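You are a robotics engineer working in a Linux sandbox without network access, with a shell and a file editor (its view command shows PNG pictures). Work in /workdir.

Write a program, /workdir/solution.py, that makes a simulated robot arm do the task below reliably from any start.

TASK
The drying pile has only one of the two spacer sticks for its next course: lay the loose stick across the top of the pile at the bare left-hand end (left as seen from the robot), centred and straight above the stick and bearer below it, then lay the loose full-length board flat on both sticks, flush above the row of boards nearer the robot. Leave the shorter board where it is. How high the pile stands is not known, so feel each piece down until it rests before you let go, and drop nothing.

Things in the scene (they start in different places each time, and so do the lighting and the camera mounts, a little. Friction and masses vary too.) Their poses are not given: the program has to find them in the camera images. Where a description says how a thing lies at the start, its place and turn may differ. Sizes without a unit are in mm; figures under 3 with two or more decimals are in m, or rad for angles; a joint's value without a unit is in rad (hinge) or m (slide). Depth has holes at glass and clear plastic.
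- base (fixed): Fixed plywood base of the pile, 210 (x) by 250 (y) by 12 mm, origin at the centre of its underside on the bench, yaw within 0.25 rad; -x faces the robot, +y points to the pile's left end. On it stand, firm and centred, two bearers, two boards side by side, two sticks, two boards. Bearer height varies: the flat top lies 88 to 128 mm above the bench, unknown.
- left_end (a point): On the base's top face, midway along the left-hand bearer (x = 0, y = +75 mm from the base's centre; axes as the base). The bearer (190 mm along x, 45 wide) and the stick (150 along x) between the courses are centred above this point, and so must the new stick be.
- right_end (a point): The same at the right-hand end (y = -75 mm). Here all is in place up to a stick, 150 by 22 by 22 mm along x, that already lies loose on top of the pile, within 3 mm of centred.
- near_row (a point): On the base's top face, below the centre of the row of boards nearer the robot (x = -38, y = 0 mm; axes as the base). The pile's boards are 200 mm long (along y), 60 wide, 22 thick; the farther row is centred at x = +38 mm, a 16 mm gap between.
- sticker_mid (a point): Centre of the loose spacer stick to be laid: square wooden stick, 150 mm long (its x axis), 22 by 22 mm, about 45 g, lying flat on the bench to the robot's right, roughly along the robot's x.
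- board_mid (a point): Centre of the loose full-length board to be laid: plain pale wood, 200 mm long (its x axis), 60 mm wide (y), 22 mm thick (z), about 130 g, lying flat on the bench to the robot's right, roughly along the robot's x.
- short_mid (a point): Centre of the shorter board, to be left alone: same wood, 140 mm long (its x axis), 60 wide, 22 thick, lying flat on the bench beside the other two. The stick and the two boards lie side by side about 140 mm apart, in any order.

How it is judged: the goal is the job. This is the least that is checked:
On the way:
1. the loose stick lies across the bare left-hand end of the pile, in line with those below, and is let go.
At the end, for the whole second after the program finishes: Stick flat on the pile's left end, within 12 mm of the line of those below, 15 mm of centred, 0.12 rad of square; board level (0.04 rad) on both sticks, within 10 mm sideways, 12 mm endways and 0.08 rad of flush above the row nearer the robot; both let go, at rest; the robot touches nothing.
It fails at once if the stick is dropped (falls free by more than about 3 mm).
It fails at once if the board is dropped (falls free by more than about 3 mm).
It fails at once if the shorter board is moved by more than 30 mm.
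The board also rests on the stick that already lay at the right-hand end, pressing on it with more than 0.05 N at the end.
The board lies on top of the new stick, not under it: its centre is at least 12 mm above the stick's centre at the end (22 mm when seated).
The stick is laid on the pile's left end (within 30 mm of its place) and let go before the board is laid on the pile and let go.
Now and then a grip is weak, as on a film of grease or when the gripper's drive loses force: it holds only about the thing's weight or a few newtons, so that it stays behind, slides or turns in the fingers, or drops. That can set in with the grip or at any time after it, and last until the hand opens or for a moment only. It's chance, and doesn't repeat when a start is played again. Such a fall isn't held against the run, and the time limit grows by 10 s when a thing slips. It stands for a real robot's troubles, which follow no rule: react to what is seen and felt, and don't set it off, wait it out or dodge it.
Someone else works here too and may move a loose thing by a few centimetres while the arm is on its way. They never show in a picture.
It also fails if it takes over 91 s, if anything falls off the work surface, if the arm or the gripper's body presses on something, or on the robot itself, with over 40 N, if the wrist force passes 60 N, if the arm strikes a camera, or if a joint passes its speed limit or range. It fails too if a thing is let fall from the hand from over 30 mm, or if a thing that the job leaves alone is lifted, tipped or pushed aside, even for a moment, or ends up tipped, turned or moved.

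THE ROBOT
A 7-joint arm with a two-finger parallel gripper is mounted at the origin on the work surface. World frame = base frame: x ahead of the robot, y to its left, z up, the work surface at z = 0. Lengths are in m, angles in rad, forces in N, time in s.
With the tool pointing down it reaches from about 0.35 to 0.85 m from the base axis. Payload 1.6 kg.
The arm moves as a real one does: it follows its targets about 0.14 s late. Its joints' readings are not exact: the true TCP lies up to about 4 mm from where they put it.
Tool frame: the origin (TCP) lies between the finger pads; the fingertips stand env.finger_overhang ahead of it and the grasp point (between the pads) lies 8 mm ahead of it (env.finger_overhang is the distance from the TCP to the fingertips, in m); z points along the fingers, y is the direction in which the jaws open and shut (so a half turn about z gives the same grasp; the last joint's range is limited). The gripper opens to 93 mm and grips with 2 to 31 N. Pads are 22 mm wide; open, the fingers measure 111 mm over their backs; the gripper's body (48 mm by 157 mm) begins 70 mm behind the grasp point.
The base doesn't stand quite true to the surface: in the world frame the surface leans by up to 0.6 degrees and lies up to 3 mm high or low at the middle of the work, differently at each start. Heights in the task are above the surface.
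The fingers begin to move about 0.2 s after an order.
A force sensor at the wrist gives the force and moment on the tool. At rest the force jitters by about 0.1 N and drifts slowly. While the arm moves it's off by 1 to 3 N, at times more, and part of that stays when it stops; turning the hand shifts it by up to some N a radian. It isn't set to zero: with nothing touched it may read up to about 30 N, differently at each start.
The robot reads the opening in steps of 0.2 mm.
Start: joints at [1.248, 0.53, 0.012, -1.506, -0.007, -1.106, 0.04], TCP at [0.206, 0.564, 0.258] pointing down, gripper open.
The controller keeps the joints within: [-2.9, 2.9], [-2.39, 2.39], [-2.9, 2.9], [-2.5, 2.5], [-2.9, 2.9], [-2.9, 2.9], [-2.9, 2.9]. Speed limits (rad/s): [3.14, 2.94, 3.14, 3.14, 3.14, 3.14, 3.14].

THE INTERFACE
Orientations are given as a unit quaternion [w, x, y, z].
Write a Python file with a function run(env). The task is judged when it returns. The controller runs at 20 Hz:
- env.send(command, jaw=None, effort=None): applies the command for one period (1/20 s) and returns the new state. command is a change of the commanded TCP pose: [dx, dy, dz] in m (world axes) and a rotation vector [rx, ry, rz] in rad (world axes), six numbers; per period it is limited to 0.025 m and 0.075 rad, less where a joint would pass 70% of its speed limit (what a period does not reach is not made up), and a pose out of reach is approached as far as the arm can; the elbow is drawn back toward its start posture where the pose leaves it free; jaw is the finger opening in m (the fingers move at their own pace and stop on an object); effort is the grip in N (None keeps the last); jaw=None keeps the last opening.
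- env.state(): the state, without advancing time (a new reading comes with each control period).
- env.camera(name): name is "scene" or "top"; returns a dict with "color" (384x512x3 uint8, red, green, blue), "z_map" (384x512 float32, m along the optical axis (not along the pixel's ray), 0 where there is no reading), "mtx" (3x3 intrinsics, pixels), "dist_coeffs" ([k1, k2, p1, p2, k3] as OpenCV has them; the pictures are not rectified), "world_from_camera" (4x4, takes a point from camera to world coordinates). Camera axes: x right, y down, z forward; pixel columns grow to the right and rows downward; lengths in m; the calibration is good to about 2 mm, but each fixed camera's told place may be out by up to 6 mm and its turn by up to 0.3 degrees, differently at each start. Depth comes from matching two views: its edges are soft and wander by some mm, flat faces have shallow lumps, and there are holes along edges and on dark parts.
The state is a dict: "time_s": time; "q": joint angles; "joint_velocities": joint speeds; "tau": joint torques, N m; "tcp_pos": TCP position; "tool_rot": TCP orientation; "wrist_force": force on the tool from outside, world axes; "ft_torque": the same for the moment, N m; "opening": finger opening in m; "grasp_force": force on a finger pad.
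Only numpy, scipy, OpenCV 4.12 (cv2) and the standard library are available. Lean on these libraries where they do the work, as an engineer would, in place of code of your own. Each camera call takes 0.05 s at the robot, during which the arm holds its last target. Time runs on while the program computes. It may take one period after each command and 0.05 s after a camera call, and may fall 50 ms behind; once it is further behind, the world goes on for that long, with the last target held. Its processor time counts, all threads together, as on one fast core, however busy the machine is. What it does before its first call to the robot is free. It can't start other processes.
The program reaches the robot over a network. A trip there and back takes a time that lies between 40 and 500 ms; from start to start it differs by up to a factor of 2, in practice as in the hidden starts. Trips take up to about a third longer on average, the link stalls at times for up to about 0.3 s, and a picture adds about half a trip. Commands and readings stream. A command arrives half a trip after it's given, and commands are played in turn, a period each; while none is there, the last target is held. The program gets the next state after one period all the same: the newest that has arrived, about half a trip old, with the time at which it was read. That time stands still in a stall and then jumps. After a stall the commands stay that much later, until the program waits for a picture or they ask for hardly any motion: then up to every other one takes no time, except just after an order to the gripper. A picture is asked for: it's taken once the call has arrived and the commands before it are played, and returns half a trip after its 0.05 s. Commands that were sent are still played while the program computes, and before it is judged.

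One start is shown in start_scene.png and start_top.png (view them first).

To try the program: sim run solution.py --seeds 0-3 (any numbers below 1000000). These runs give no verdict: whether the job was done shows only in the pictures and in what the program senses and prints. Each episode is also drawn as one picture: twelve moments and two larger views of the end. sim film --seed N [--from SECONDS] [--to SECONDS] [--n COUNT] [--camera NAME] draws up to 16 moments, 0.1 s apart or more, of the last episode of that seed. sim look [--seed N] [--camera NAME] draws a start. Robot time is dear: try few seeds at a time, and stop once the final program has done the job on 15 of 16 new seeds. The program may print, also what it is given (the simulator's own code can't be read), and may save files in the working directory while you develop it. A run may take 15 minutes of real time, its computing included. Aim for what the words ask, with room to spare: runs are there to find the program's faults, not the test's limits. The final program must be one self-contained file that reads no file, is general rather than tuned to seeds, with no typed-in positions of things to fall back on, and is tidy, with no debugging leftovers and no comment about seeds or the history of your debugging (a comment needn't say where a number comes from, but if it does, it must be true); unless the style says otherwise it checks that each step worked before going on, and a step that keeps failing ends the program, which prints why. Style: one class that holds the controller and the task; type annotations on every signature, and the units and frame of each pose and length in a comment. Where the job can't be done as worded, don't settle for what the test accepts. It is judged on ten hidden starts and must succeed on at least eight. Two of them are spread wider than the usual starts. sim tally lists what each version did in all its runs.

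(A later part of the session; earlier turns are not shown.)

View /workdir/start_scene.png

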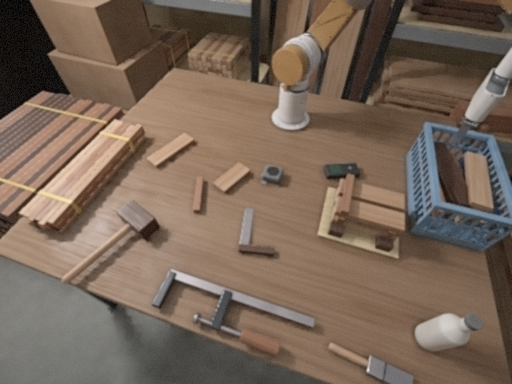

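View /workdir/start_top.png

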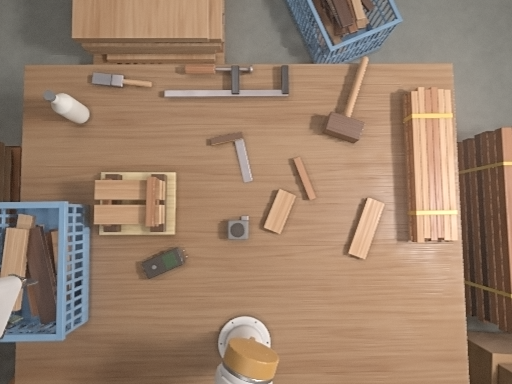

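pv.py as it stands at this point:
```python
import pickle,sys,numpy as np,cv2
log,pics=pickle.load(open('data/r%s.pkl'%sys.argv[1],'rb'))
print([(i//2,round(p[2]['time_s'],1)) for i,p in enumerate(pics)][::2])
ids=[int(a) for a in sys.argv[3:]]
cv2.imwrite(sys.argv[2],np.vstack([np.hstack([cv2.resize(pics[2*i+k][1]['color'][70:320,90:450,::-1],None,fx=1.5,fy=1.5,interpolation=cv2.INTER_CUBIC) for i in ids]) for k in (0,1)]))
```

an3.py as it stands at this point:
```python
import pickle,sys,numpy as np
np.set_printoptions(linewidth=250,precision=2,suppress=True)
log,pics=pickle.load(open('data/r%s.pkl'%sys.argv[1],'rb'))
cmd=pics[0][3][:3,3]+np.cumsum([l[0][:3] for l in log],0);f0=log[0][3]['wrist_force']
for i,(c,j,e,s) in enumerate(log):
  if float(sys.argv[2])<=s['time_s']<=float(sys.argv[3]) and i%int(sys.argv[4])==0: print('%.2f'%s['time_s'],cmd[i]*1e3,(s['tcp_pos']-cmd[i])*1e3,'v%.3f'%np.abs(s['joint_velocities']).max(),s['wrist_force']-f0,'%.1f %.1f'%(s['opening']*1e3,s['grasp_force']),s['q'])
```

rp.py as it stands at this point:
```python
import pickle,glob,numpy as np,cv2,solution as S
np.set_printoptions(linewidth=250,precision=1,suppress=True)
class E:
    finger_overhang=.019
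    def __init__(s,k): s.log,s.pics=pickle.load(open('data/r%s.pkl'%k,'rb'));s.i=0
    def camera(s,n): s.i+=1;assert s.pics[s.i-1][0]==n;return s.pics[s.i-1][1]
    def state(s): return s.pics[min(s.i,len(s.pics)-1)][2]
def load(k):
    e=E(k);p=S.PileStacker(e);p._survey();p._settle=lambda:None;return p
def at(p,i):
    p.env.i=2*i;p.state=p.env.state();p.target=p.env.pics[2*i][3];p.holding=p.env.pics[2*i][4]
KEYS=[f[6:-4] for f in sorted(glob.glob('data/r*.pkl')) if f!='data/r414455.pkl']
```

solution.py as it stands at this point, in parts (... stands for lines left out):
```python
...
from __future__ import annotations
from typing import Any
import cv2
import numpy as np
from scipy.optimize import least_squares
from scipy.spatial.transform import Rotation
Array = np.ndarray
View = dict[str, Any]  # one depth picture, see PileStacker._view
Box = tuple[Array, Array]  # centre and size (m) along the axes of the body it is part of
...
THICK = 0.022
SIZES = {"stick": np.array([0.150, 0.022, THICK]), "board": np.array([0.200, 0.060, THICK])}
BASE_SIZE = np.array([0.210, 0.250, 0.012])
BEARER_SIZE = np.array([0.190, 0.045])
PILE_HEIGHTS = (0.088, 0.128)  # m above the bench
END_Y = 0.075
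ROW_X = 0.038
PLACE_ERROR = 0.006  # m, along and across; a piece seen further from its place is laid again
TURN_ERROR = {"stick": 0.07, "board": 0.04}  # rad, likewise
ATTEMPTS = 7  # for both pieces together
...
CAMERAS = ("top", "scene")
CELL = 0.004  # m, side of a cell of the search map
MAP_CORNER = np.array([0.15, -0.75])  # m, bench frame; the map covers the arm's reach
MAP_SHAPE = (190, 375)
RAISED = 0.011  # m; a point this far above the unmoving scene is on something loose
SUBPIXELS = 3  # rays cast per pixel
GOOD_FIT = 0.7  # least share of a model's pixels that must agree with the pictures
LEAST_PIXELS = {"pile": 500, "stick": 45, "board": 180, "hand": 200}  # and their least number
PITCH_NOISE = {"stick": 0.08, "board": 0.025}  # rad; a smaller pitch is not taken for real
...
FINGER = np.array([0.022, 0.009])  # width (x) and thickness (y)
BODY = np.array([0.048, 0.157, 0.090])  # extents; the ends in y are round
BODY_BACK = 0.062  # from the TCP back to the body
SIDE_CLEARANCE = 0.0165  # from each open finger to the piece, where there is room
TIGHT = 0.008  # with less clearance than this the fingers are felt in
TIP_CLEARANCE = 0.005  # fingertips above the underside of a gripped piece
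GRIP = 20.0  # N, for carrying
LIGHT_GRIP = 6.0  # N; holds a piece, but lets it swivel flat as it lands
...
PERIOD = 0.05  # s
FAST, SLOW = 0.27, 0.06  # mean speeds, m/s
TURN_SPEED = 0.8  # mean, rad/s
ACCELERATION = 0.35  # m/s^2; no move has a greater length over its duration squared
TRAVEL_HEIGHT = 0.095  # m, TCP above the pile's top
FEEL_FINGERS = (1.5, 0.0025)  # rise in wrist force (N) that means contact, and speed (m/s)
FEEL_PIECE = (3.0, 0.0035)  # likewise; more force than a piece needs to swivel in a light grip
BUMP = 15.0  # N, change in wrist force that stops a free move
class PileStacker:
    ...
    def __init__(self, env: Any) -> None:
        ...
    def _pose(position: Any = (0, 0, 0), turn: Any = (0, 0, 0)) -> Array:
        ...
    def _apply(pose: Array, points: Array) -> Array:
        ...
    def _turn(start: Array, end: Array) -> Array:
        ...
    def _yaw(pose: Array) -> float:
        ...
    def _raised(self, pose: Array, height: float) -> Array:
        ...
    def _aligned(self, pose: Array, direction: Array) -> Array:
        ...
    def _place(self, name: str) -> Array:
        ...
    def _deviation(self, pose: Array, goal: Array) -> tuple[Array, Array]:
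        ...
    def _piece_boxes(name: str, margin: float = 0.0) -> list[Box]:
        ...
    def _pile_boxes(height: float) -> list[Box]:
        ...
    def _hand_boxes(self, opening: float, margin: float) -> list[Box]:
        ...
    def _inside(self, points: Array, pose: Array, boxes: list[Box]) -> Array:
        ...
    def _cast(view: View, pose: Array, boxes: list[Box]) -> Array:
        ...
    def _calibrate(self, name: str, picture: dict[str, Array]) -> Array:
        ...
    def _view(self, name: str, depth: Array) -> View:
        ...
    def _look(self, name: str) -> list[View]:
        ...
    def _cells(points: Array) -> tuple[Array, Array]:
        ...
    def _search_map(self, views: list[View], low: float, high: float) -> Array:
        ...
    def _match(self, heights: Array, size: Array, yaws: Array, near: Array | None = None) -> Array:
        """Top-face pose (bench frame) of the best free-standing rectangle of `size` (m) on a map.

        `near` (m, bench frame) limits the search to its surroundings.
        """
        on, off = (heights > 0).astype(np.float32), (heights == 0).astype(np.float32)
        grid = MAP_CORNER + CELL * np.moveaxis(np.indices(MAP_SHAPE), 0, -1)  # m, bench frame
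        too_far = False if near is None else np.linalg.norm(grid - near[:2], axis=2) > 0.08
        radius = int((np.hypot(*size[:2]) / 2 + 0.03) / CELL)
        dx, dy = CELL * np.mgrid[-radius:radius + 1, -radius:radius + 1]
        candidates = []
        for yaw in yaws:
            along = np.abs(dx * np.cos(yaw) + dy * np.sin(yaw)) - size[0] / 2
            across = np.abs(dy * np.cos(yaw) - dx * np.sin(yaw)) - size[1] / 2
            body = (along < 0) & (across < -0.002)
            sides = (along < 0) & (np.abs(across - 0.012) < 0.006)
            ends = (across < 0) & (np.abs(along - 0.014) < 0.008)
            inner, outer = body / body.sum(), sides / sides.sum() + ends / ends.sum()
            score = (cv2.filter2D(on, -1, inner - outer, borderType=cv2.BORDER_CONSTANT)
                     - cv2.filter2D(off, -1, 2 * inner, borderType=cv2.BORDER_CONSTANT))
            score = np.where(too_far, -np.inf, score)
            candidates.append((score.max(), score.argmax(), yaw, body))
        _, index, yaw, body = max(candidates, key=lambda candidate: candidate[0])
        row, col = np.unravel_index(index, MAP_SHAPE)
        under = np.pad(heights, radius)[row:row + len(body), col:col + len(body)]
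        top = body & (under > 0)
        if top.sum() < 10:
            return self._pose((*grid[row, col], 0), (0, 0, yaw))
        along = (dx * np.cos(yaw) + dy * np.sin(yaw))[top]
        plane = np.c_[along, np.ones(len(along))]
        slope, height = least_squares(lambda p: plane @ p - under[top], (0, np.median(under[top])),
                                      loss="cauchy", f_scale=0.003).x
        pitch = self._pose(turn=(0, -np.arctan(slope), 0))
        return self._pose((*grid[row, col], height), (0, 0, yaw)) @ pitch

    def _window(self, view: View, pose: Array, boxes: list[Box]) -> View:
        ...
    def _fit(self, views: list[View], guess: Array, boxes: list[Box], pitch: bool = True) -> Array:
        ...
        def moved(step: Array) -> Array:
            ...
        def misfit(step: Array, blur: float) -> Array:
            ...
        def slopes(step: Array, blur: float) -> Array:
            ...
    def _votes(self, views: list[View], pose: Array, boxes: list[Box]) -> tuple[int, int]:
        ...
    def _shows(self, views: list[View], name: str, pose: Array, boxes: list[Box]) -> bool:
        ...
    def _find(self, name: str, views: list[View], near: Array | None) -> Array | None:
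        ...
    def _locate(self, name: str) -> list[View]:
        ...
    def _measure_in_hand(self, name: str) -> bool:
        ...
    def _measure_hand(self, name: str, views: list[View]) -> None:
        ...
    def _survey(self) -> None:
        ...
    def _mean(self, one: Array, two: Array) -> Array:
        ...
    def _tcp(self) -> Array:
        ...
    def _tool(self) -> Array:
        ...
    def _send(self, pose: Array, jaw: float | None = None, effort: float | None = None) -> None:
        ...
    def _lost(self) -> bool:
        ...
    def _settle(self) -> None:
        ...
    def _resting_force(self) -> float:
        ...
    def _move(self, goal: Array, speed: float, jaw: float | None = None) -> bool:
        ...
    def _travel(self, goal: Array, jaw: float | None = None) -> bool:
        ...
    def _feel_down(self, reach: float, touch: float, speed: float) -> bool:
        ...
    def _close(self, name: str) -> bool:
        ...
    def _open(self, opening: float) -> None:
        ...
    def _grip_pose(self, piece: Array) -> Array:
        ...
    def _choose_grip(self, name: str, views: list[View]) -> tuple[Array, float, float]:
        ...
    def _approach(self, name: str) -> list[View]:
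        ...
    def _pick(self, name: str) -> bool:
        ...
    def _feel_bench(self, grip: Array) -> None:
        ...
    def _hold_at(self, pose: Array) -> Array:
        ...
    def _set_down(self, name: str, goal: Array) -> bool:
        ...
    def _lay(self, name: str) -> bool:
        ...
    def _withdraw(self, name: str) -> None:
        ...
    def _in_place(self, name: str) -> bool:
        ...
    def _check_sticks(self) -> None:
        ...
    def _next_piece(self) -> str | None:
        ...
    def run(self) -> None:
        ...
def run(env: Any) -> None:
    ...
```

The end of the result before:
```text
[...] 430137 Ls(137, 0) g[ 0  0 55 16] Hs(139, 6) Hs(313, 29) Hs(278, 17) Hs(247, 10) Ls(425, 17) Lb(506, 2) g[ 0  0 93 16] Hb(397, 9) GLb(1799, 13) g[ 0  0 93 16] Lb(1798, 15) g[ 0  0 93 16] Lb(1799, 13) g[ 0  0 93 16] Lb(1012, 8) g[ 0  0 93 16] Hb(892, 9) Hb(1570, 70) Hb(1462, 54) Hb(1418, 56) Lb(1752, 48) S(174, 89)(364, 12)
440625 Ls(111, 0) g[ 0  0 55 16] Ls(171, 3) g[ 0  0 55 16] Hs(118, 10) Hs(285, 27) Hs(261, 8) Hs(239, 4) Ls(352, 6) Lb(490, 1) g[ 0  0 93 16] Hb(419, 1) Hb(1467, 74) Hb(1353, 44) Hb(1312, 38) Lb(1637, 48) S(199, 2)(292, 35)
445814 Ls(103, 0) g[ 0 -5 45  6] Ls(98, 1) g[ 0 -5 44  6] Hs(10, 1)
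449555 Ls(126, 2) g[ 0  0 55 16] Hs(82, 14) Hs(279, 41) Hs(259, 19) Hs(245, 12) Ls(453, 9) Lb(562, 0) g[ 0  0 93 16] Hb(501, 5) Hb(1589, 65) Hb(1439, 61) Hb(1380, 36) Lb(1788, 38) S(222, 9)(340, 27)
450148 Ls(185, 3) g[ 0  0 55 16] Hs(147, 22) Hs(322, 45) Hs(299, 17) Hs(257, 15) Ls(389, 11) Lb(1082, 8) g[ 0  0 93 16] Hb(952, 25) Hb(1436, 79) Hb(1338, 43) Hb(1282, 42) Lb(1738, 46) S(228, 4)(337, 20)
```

```bash
cd /workdir; mk(){ cat solution.py dev_tail.py inj_tail.py > $1; echo "WHO='$2'; COND=lambda t,p: $3" >> $1; }
mk i3.py stick "t[2,3]>.15 and t[1,3]>p.pile[1,3]-.0"; mk i4.py board "t[2,3]>.15 and t[1,3]>-.12"
cat solution.py dev_tail.py > i5.py; cat >> i5.py <<'E'
_cg=Dev._choose_grip
def cg(s,n,v):
    g,o,c=_cg(s,n,v)
    if n=='board' and not hasattr(s,'once'): s.once=1;g=g@s._pose((.05,0,0))
    return g,o,c
Dev._choose_grip=cg
_send=Rec.send
def send(s,c,jaw=None,effort=None):
    p=s.p;t=p._tool()
    if not hasattr(s,'n'): s.n=0;s.done=False
    if not s.done and p.holding=='board' and t[2,3]>.17: s.done=True;s.n=5;print('  INJECT')
    if s.n: s.n-=1;effort=2 if s.n else 20
    return _send(s,c,jaw,effort)
Rec.send=send
E
sim run i3.py --seeds 13; sim run i4.py --seeds 14; sim run i5.py --seeds 15
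```

```text
seed 13: ran (64.63 s, 3.61 s of it while the program computed)
  peaks (forces smoothed over 0.04 s; joint_speed as a share of its limit): {'wrist_N': 10.3, 'joint_speed': 0.3}; upsets: ['sticker was moved 32 mm at 5.0 s']
  printed:
      7.8 loc stick (104, 0) moved [-15.7 -27.7   0.4] [0.  8.5 7.6]
    The stick has moved; following it.
      9.6 loc stick (94, 0) moved [-0.3 -0.7  0.1] [  1.3 -11.7   3.2]
      9.7 handcal (1055, 114) [-4.1 -4.1]
      9.7 grip [-0.  -5.2] [44.6  6.1]
      16.4 feel False 13.0mm F0.1
      21.0 feel True 9.1mm F1.7
      23.9 hand True (70, 1) [-0.5  6.7 15.1] [-101.9  -23.8]
      INJECT [581.4 277.4 210.7]
      27.27 weak=True f=0.0 op=25.5
    The stick slipped out of the fingers.
      27.62 weak=False f=0.0 op=3.3
      29.3 loc stick (580, 47) moved [ 16.9 -50.4 -72.6] [-0.   5.9 19.6] PLACE [ 16.9 -50.4   0.4] [-0.   5.9 19.6]
      31.0 loc stick (395, 13) moved [ 0.  -0.8 -0.4] [-0.  -6.2 -1.7] PLACE [ 17.  -51.2  -0.1] [ 0.  -0.4 17.8]
      31.0 handcal (2416, 250) [1.2 0.9]
      31.1 grip [-0. -0.] [55.  16.5]
      34.6 hand True (260, 14) [-0.7 -1.1 12.6] [20.9  7.5]
      36.2 hand True (293, 29) [-0.6 -0.6 10.6] [10.   0.9]
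      38.4 hand True (253, 26) [-1.5 -1.7 13. ] [14.4  5.4]
      41.0 feel True 5.4mm F3.7
      41.9 hand True (226, 9) [-1.3 -1.9 11.5] [12.  -3.8]
      44.2 loc stick (371, 33) moved [ 1.1 -1.3 -0.4] [ -0.  -18.    6.4] PLACE [ 1.3 -1.2 -0.3] [ -0.2 -21.9  -5.6]
      47.8 loc board (1014, 6) moved [ 0.  -0.2  0. ] [-0.  -5.4 14.4]
      47.8 handcal (1378, 178) [-0.4 -1.4]
      47.9 grip [0. 0.] [93.  16.5]
      51.4 hand True (904, 21) [-0.8 -0.2 14.3] [10.1 -3.8]
      54.9 hand True (1420, 67) [-1.   0.1 13.8] [9.7 2.7]
      56.6 hand True (1316, 71) [-0.5 -0.2 14.3] [ 3.1 13.4]
      59.1 feel True 5.4mm F3.2
      59.9 hand True (1270, 52) [-0.3  0.4 12.9] [5.3 6.5]
      62.3 loc board (1680, 40) moved [ 0.1  0.  -0.2] [ 0.  -1.9  4.1] PLACE [ 0.3 -0.6 -0.3] [ 0.   4.5 -1.2]
      63.1 sticks (189, 7) [-1.1 -1.2 -0.6] [  0.  -21.9 -20.7]
    Done: the stick and the board are in place.
    key 445814
seed 13 drawn, picture: /workdir/pics/film_27_13.png
1 run
seed 14: ran (65.99 s, 2.81 s of it while the program computed)
  peaks (forces smoothed over 0.04 s; joint_speed as a share of its limit): {'wrist_N': 9.19, 'joint_speed': 0.25}
  printed:
      8.7 loc stick (141, 0) moved [-0.1  0.1 -0.5] [ 0.8 12.9 -4.2]
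      8.8 handcal (878, 161) [-1.6 -5.7]
      8.9 grip [ 0. -0.] [55.  16.5]
      13.0 feel True 6.5mm F2.1
      16.5 hand True (131, 3) [ 0.8  0.6 13.7] [ 9.8 16.4]
      21.0 hand True (285, 47) [-0.9 -0.  11.5] [ 20.5 -48.8]
      23.4 hand True (263, 17) [-1.8 -0.3 12.9] [ 16.7 -20.8]
      26.2 feel True 6.0mm F3.5
      27.2 hand True (231, 21) [-1.  -0.7 10.9] [ 33.7 -17.5]
      29.9 loc stick (378, 27) moved [-0.9 -0.9 -0.3] [ -0.3 -15.2   3.4] PLACE [-0.2 -0.4 -0.3] [ -0.6 -32.6 -30.3]
      34.6 loc board (498, 3) moved [-0.6  0.2  0.4] [-0.3  5.1 -4.9]
      34.6 handcal (1219, 134) [0.  0.5]
      34.7 grip [0. 0.] [93.  16.5]
      38.8 hand True (393, 3) [ 1.2 -2.2 13.3] [4.9 1.8]
      INJECT [ 553.2 -110.1  213.7]
      40.77 weak=True f=0.0 op=61.0
    The board slipped out of the fingers.
      41.17 weak=False f=0.0 op=28.7
      43.2 loc board (1897, 25) moved [-163.7   13.8 -182.2] [   0.8  -45.6 -446. ]
      44.3 sticks (403, 4) [-0.4 -1.3 -0.5] [ -1.  -32.6  -3.1]
      47.6 loc board (935, 11) moved [-0.8  0.4  0.3] [-10.9 -10.2 -19.1]
      47.7 handcal (1415, 151) [ 0.9 -1. ]
      47.7 grip [0. 0.] [93.  16.5]
      51.8 hand True (808, 28) [-0.3  0.1 13. ] [-8.6  1.2]
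      54.9 hand True (1523, 86) [-1.   0.1 13.1] [-8.   6.1]
      56.9 hand True (1464, 38) [-0.3 -0.1 14. ] [-10.5  19.6]
      59.8 feel True 6.5mm F4.4
      60.8 hand True (1385, 49) [ 0.1  1.2 12.5] [-6.9 14.9]
      63.5 loc board (1703, 50) moved [-0.3  0.3  0.1] [-0.1 -2.9  2.8] PLACE [ 0.1 -1.  -0.8] [-0.  12.   9.6]
      64.5 sticks (254, 1) [-0.6 -1.3 -0.6] [ -1.  -32.6  -2.2]
    Done: the stick and the board are in place.
    key 430137
seed 14 drawn, picture: /workdir/pics/film_28_14.png
1 run
seed 15: ran (49.73 s, 2.08 s of it while the program computed)
  peaks (forces smoothed over 0.04 s; joint_speed as a share of its limit): {'wrist_N': 11.55, 'joint_speed': 0.26}
  printed:
      7.0 loc stick (203, 4) moved [ 0.5 -0.  -0.2] [ 0.  37.6  2. ]
      7.0 handcal (1347, 171) [ 0.  -3.4]
      7.0 grip [-0. -0.] [55.  16.5]
      11.0 feel True 6.3mm F1.8
      14.2 hand True (119, 3) [-1.7  0.  16.3] [ -6.1 -33.8]
      17.5 hand True (281, 35) [ 1.1  0.3 11.2] [ 4.8 -1.2]
      19.9 hand True (253, 15) [-1.2 -1.5 12.2] [ 20.4 -10.5]
      22.5 feel True 5.8mm F4.9
      23.4 hand True (220, 10) [-2.4 -2.1 10.9] [ 20.3 -19.1]
      25.9 loc stick (377, 20) moved [ 1.6 -1.5  0. ] [-0.1 14.3  5.7] PLACE [ 0.4 -0.9 -0.4] [ -0.1  -4.8 -14.6]
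      30.8 loc board (573, 3) moved [ 0.1 -0.5 -0.1] [0.  2.2 6.3]
      30.8 handcal (898, 134) [-0.7 -0. ]
      30.9 grip [0. 0.] [93.  16.5]
      34.8 hand True (555, 13) [-50.6  -0.2  13.1] [-11.8 -17.4]
      INJECT
      35.46 weak=True f=1.8 op=60.0
      35.66 weak=False f=20.0 op=59.9
      39.2 hand True (1321, 37) [-49.4   8.2  38.8] [-131.9 -482.1]
      41.4 hand True (1832, 27) [-48.    7.8  43.4] [-114.8 -534.3]
      44.0 feel True 4.7mm F3.6
      44.9 hand True (1792, 33) [-47.2   6.5  41.4] [ -99.6 -527.8]
      47.4 loc board (2121, 61) moved [-1.2  0.3 -0.8] [ -0.4 -21.  -10.9] PLACE [ 0.4  1.5 -0.3] [  0.6 -12.1  88.9]
    Stopped: the stick at the right-hand end is no longer in its place.
    key 409774
seed 15 drawn, picture: /workdir/pics/film_29_15.png
1 run
```

```bash
cd /workdir; python3 pv.py 409774 b.png 9 10 11 12; python3 an3.py 409774 35 40 3 | cut -c1-100; sim film --seed 15 --from 35 --to 42.5 --n 16
```

View /workdir/b.png

```text
[(0, 0.2), (1, 6.5), (2, 13.8), (3, 17.1), (4, 19.5), (5, 23.0), (6, 25.4), (7, 30.2), (8, 34.3), (9, 38.8), (10, 41.0), (11, 44.5), (12, 46.9), (13, 47.9)]
35.11 [ 495.86 -336.57  130.67] [ -0.61   1.63 -77.46] v0.151 [ 0.06 -1.21 -1.92] 59.9 20.0 [-0.55  
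35.26 [ 495.79 -337.11  180.09] [  -2.02    3.06 -104.51] v0.479 [-0.03 -1.43 -3.63] 59.9 20.0 [-0.5
35.41 [ 495.76 -337.41  207.94] [ -0.5    2.05 -84.32] v0.674 [ 0.61  0.54 -2.16] 59.9 20.0 [-0.55  
35.56 [ 497.   -335.08  209.95] [ -0.93  -1.98 -34.83] v0.581 [ 0.73  1.26 -0.23] 60.0 2.0 [-0.56  0
35.71 [ 503.29 -322.79  210.08] [ -6.13 -15.17  -3.09] v0.266 [-0.3  -0.72 -0.46] 59.9 20.0 [-0.56  
35.86 [ 513.97 -300.12  210.32] [-17.3  -35.75   0.4 ] v0.036 [ 0.04 -0.75 -1.16] 59.9 20.0 [-0.56  
36.01 [ 527.35 -267.49  210.66] [-25.63 -57.01  -2.14] v0.157 [-0.53 -1.03  0.08] 59.9 20.0 [-0.54  
36.16 [ 541.28 -225.71  211.09] [-28.67 -76.47  -2.09] v0.253 [ 1.01 -0.41 -1.69] 59.9 20.0 [-0.51  
36.31 [ 553.42 -176.12  211.59] [-27.18 -94.25  -1.01] v0.332 [ 0.61 -1.57 -1.73] 59.9 20.0 [-0.47  
36.46 [ 561.65 -120.66  212.15] [ -21.48 -108.93   -1.  ] v0.401 [ 0.35 -1.44 -1.5 ] 59.9 20.0 [-0.4
36.61 [564.38 -61.77 212.74] [ -11.85 -119.16   -1.13] v0.459 [ 0.27 -0.97 -0.45] 59.9 20.0 [-0.35  
36.76 [560.88  -2.2  213.34] [   0.36 -123.9    -1.12] v0.500 [-0.4   0.04 -1.03] 59.9 20.0 [-0.28  
36.91 [551.33  55.28 213.94] [  13.28 -122.81   -1.07] v0.524 [ 0.2  -0.75 -1.97] 59.9 20.0 [-0.2   
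37.06 [536.84 108.18 214.51] [  24.93 -116.12   -0.98] v0.532 [-0.23  0.99 -1.96] 59.9 20.0 [-0.12  
37.21 [519.19 154.57 215.03] [  33.61 -104.69   -0.86] v0.523 [ 0.15  1.06 -1.83] 59.9 20.0 [-0.04  
37.36 [500.59 193.14 215.48] [ 38.25 -91.14  -0.52] v0.489 [ 0.57 -4.45  1.16] 59.9 20.0 [ 0.04  0.4
37.51 [483.29 223.21 215.85] [ 37.87 -74.47  -0.35] v0.461 [-0.18 -0.74  1.23] 59.9 20.0 [ 0.11  0.4
37.66 [469.32 244.57 216.13] [ 37.38 -58.19   0.92] v0.398 [10.12 -7.84 -0.03] 62.0 21.4 [ 0.17  0.4
37.81 [460.27 257.3  216.3 ] [ 26.2  -37.47   0.71] v0.359 [-1.32 -0.48  0.09] 63.4 18.7 [ 0.23  0.4
37.96 [457.14 261.52 216.35] [ 13.4  -18.42   0.3 ] v0.269 [0.41 0.13 0.77] 62.5 19.0 [ 0.28  0.41  
38.11 [457.14 261.52 216.35] [ 4.21 -4.53  0.55] v0.186 [-0.69 -0.27  0.97] 62.5 19.0 [ 0.31  0.41  
38.26 [457.14 261.52 216.35] [ 0.32 -0.53  0.26] v0.122 [ 0.15 -0.3   1.13] 62.5 19.1 [ 0.33  0.41  
38.41 [457.14 261.52 216.35] [ 0.04 -0.57  0.39] v0.122 [-0.09 -0.57  0.4 ] 62.5 19.1 [ 0.35  0.41  
39.38 [456.63 262.81 212.33] [ 0.64 -1.08  4.2 ] v0.001 [-0.31 -0.29  0.67] 62.5 19.0 [ 0.37  0.41  
39.53 [455.28 266.2  201.81] [ 1.94 -4.27 14.75] v0.073 [-0.   -0.57  0.71] 62.5 19.1 [ 0.38  0.41  
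39.68 [453.57 270.38 188.81] [ 3.53 -8.29 25.82] v0.419 [-0.8  -0.57  0.45] 62.5 19.0 [ 0.41  0.43  
39.83 [452.16 273.75 178.29] [ 3.5  -8.4  26.43] v0.743 [-0.52  0.34 -0.7 ] 62.5 19.0 [ 0.48  0.49  
39.98 [451.61 275.04 174.27] [ 2.04 -4.26 16.26] v0.802 [-1.04  0.44 -2.55] 62.5 19.0 [ 0.56  0.57  
picture: /workdir/pics/part_1_15.png
```

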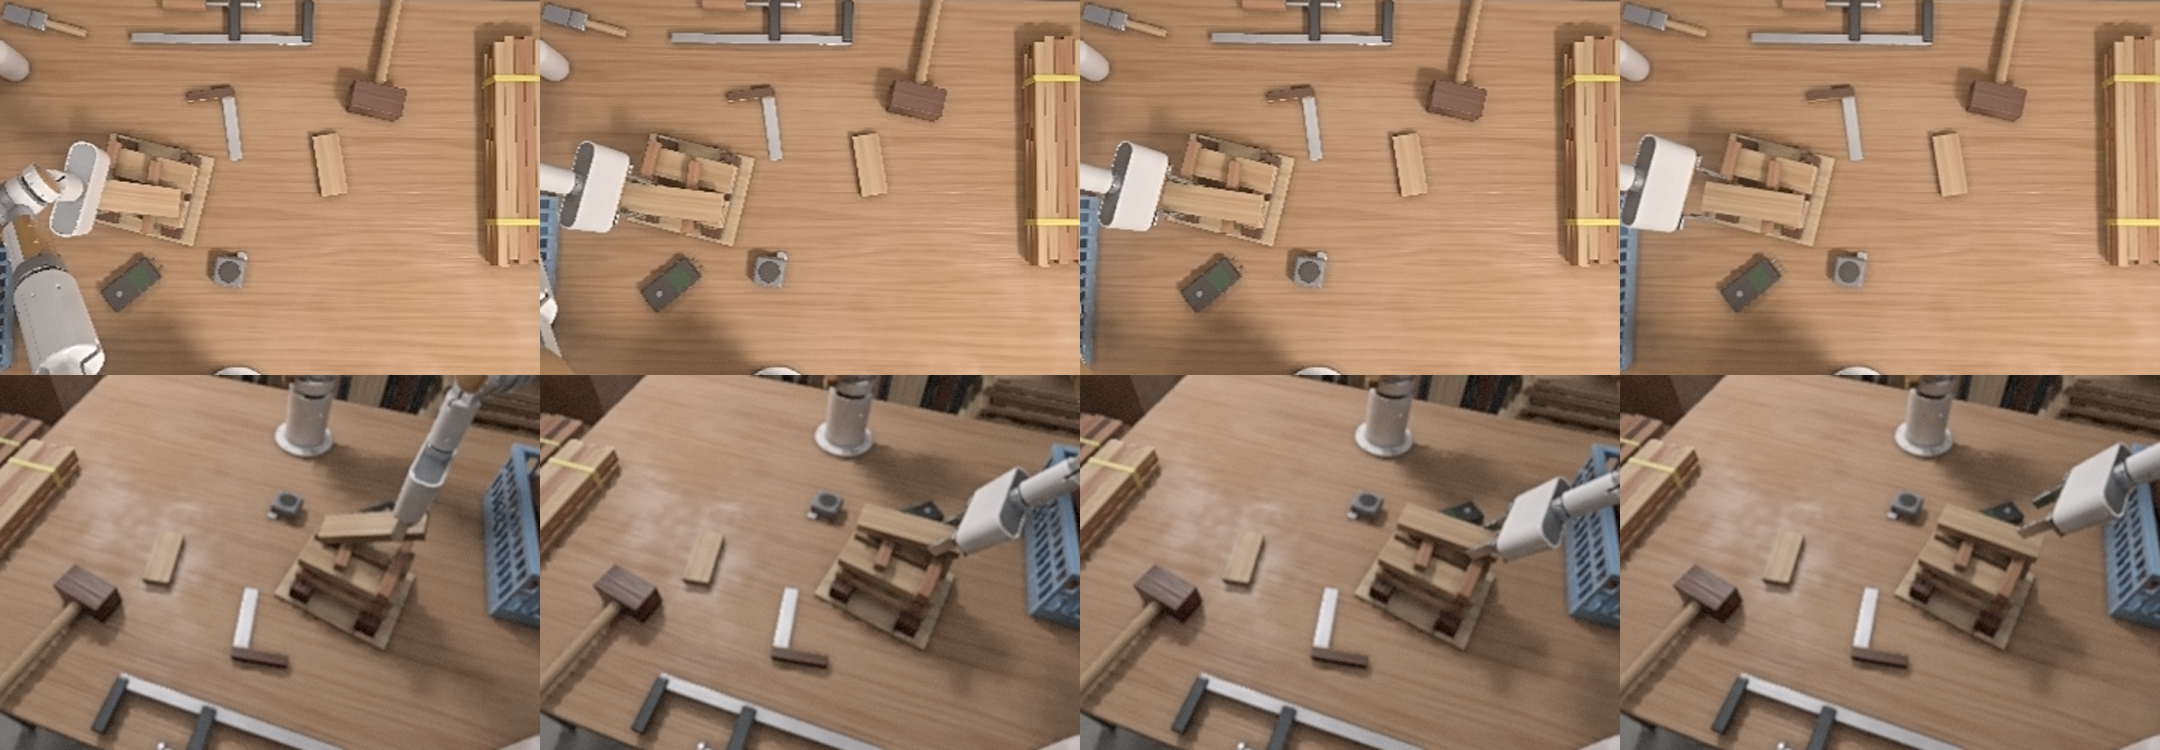

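```bash
cd /workdir; cat > chk.py <<'E'
from rp import *
import inspect,textwrap
src=textwrap.dedent(inspect.getsource(S.PileStacker._match)).replace("    row, col =","    self.sc=_\n    row, col =");ns=dict(vars(S));exec(src,ns);M=ns['_match']
def m(self,h,size,yaws,near=None):
    r=M(self,h,size,yaws,near);a=self.sc;h2=h.copy();c=self._cells(r[None,:3,3])[0][0];k=int(size[:2].max()/2/.004)+4;h2[max(c[0]-k,0):c[0]+k,c[1]-k//(1 if size[1]>.1 else 2):c[1]+k//(1 if size[1]>.1 else 2)]=0
    q=M(self,h2,size,yaws,near);print('%.2f/%.2f'%(a,self.sc),q[:2,3].round(2)*100,end='  ');return r
O=S.PileStacker._match;T=[]
for k in KEYS:
    S.PileStacker._match=m;p=load(k);print();S.PileStacker._match=O
    if k in('409774',) or len(T)>=6: continue
    row=[]
    for j in(-2,-1):
        n,c=p.env.pics[j][:2];cam=p.cameras[n];im=c['color'][...,::-1]
        def pr(P): return cv2.projectPoints(p._apply(np.linalg.inv(cam['pose']),P),np.zeros(3),np.zeros(3),cam['mtx'],cam['lens'])[0][:,0]
        o=(pr(p.pile[None,:3,3])[0]-55).astype(int);im=cv2.resize(im[o[1]:o[1]+110,o[0]:o[0]+110],None,fx=5,fy=5,interpolation=cv2.INTER_CUBIC)
        for P,sz,col in((p._place('board'),S.SIZES['board'],(0,0,255)),(p._place('stick'),S.SIZES['stick'],(255,0,0)),(p.pile@p._pose((.038,0,-.011),(0,0,np.pi/2)),S.SIZES['board'],(0,160,0))):
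            for u in (pr(p._apply(P,np.array([[1,1,1],[1,-1,1],[-1,-1,1],[-1,1,1]])*sz/2))-o+.5)*5: cv2.drawMarker(im,tuple(u.round().astype(int)),col,cv2.MARKER_CROSS,12)
        row.append(im)
    T.append(np.vstack(row))
cv2.imwrite('a.png',np.hstack(T[:4]))
E
OMP_NUM_THREADS=1 python3 chk.py
cat solution.py dev_tail.py > i6.py; cat >> i6.py <<'E'
_cl=Dev._close
def cl(s,n):
    if not hasattr(s,n): setattr(s,n,1);s._move(s._raised(s._tool(),.0095),SLOW);s._settle();print('  INJECT shallow')
    return _cl(s,n)
Dev._close=cl
E
sim run i6.py --seeds 16; awk 'length>100{print FILENAME": "FNR": "length}' solution.py
```

View /workdir/a.png

```text
0.74/0.29 [31. 66.]  0.98/0.38 [ 60. -40.]  0.96/0.18 [ 63. -38.]  
0.70/0.29 [31. 67.]  0.93/0.36 [ 54. -11.]  0.96/0.10 [55. -9.]  
0.68/0.28 [32. 67.]  0.98/0.40 [ 55. -18.]  0.94/0.14 [ 54. -20.]  
0.75/0.28 [32. 66.]  0.92/0.40 [37. -1.]  0.96/0.12 [39.  1.]  
0.68/0.37 [33. 67.]  1.00/0.36 [ 49. -33.]  0.99/0.12 [ 52. -35.]  
0.70/0.35 [32. 67.]  0.91/0.36 [47. -2.]  0.96/0.07 [44. -4.]  
0.80/0.35 [32. 67.]  0.98/0.43 [ 48. -19.]  0.93/0.17 [21. 32.]  
0.71/0.27 [32. 66.]  1.00/0.43 [ 45. -42.]  0.98/0.13 [ 43. -41.]  
0.75/0.33 [33. 67.]  0.98/0.39 [ 57. -25.]  0.92/0.09 [ 59. -23.]  
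0.84/0.35 [31. 67.]  0.90/0.39 [46. -5.]  0.95/0.12 [48. -7.]  
0.80/0.37 [31. 66.]  0.87/0.39 [ 53. -20.]  0.95/0.12 [ 52. -19.]  
0.73/0.30 [32. 67.]  0.96/0.43 [ 46. -37.]  0.96/0.15 [ 49. -39.]  
0.77/0.32 [32. 67.]  0.99/0.42 [ 58. -35.]  0.96/0.17 [ 57. -37.]  
0.73/0.33 [31. 67.]  0.88/0.43 [ 54. -19.]  0.94/0.17 [ 57. -20.]  
seed 16: stopped at 75.55 s: the program stopped with an error, or used up its computing time (75.55 s, 3.92 s of it while the program computed)
  peaks (forces smoothed over 0.04 s; joint_speed as a share of its limit): {'wrist_N': 9.05, 'joint_speed': 0.25}; upsets: ['sticker was moved 20 mm at 5.1 s']
  printed:
    Traceback (most recent call last):
      File "/workdir/i6.py", line 811, in run
        pickle.dump((env.log,env.pics),open('/workdir/data/r%s.pkl'%k,'wb'))
        ~~~~~~~~~~~^^^^^^^^^^^^^^^^^^^^^^^^^^^^^^^^^^^^^^^^^^^^^^^^^^^^^^^^^
    OSError: [Errno 27] File too large
      7.8 loc stick (160, 0) moved [19.4 -6.6  0.3] [-0.2  6.7 12. ]
    The stick has moved; following it.
      9.4 loc stick (132, 0) moved [ 0.2  0.1 -0.1] [  2.2 -19.5   6.1]
      9.4 handcal (1121, 174) [1.  0.5]
      9.5 grip [0. 0.] [55.  16.5]
      12.5 feel True 4.0mm F1.9
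      INJECT shallow
      16.2 hand True (101, 8) [-1.5  1.4 24. ] [-34.1 -28.1]
    The stick slid in the fingers; setting it down for a new grip.
      17.4 hand True (95, 4) [-0.7  4.8 31. ] [-113.4 -143.9]
      19.0 hand True (95, 1) [-0.6 -0.7 24.2] [ 21.2 -16.8]
      20.6 hand True (102, 3) [-1.1  3.9 22.6] [-90.7  10.6]
      23.0 feel True 5.1mm F3.3
      23.8 hand True (68, 0) [-1.4  1.3 24. ] [-46.5 -44.5]
      26.1 loc stick (197, 0) moved [0.6 3.1 2.6] [ -0.1  48.8 -53.5]
      27.8 loc stick (128, 0) moved [ 0.3 -1.5 -2. ] [  2.1 -36.6  11.5]
      27.8 handcal (1176, 136) [ 0.1 -1.5]
      27.9 grip [0. 0.] [55.  16.5]
      31.3 hand True (81, 3) [ 0.3  6.5 16.8] [-106.2  -84.8]
      35.6 hand True (261, 30) [ 3.4 -1.6 13.2] [ 19.2 -21.5]
      37.8 hand True (259, 13) [ 2.1 -1.4 11.9] [4.8 9.7]
      39.8 feel True 3.7mm F4.1
      40.5 hand True (224, 6) [ 1.8 -1.1 12.4] [  2.7 -11.1]
      42.8 loc stick (382, 19) moved [0.6 0.1 0.6] [-0.1  2.6 -9.2] PLACE [ 0.2 -0.2  0.4] [ -0.   -8.5 -11.9]
      46.6 loc board (653, 11) moved [-0.6 -0.1  0.2] [-0.  -0.5  6.3]
      46.6 handcal (1276, 155) [-2.1 -1.1]
      46.7 grip [ 0.  -1.7] [89.5 13. ]
      INJECT shallow
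      50.9 hand True (582, 28) [ 0.4  0.3 22.6] [0.  7.7]
    The board slid in the fingers; setting it down for a new grip.
      52.4 hand True (570, 11) [-0.5 -0.  22.5] [0.7 7.2]
      54.8 feel True 5.1mm F4.5
      55.4 hand True (508, 8) [-0.7 -0.3 22.3] [-2.1 -2.5]
      57.7 loc board (688, 8) moved [0.7 0.2 0.2] [ -0.    5.5 -10.1]
      58.5 sticks (595, 24) [-0.6  0.2  0.4] [-0.  -8.5 -9.8]
      60.2 loc board (634, 1) moved [ 0.3 -0.3  0.2] [0.  1.  3.7]
      60.2 handcal (1267, 142) [0.5 0.1]
      60.3 grip [ 0.  -1.1] [90.7 14.2]
      63.8 hand True (562, 22) [-0.1 -0.3 13.3] [5.9 7.4]
      67.8 hand True (1476, 73) [ 0.1  2.6 11.7] [3.7 2.1]
      69.5 hand True (1352, 41) [ 0.6  1.2 12.8] [ 1.4 -1.7]
      71.7 feel True 4.6mm F3.8
      72.5 hand True (1317, 31) [ 0.6  1.8 11.1] [ 2.3 -1.5]
      74.8 loc board (1669, 54) moved [-0.4  0.1 -0.1] [ 0.  -9.9  4.7] PLACE [-0.4 -0.5  1. ] [ -0.  -11.4   2.4]
      75.5 sticks (210, 1) [ 1.5 -0.5  0.8] [-0.  -8.5 -6.7]
    Done: the stick and the board are in place.
    key 417262
seed 16 drawn, picture: /workdir/pics/film_30_16.png
1 run
solution.py: 305: 103
solution.py: 403: 102
solution.py: 416: 102
solution.py: 428: 104
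solution.py: 509: 101
solution.py: 588: 104
solution.py: 610: 102
solution.py: 757: 101
```

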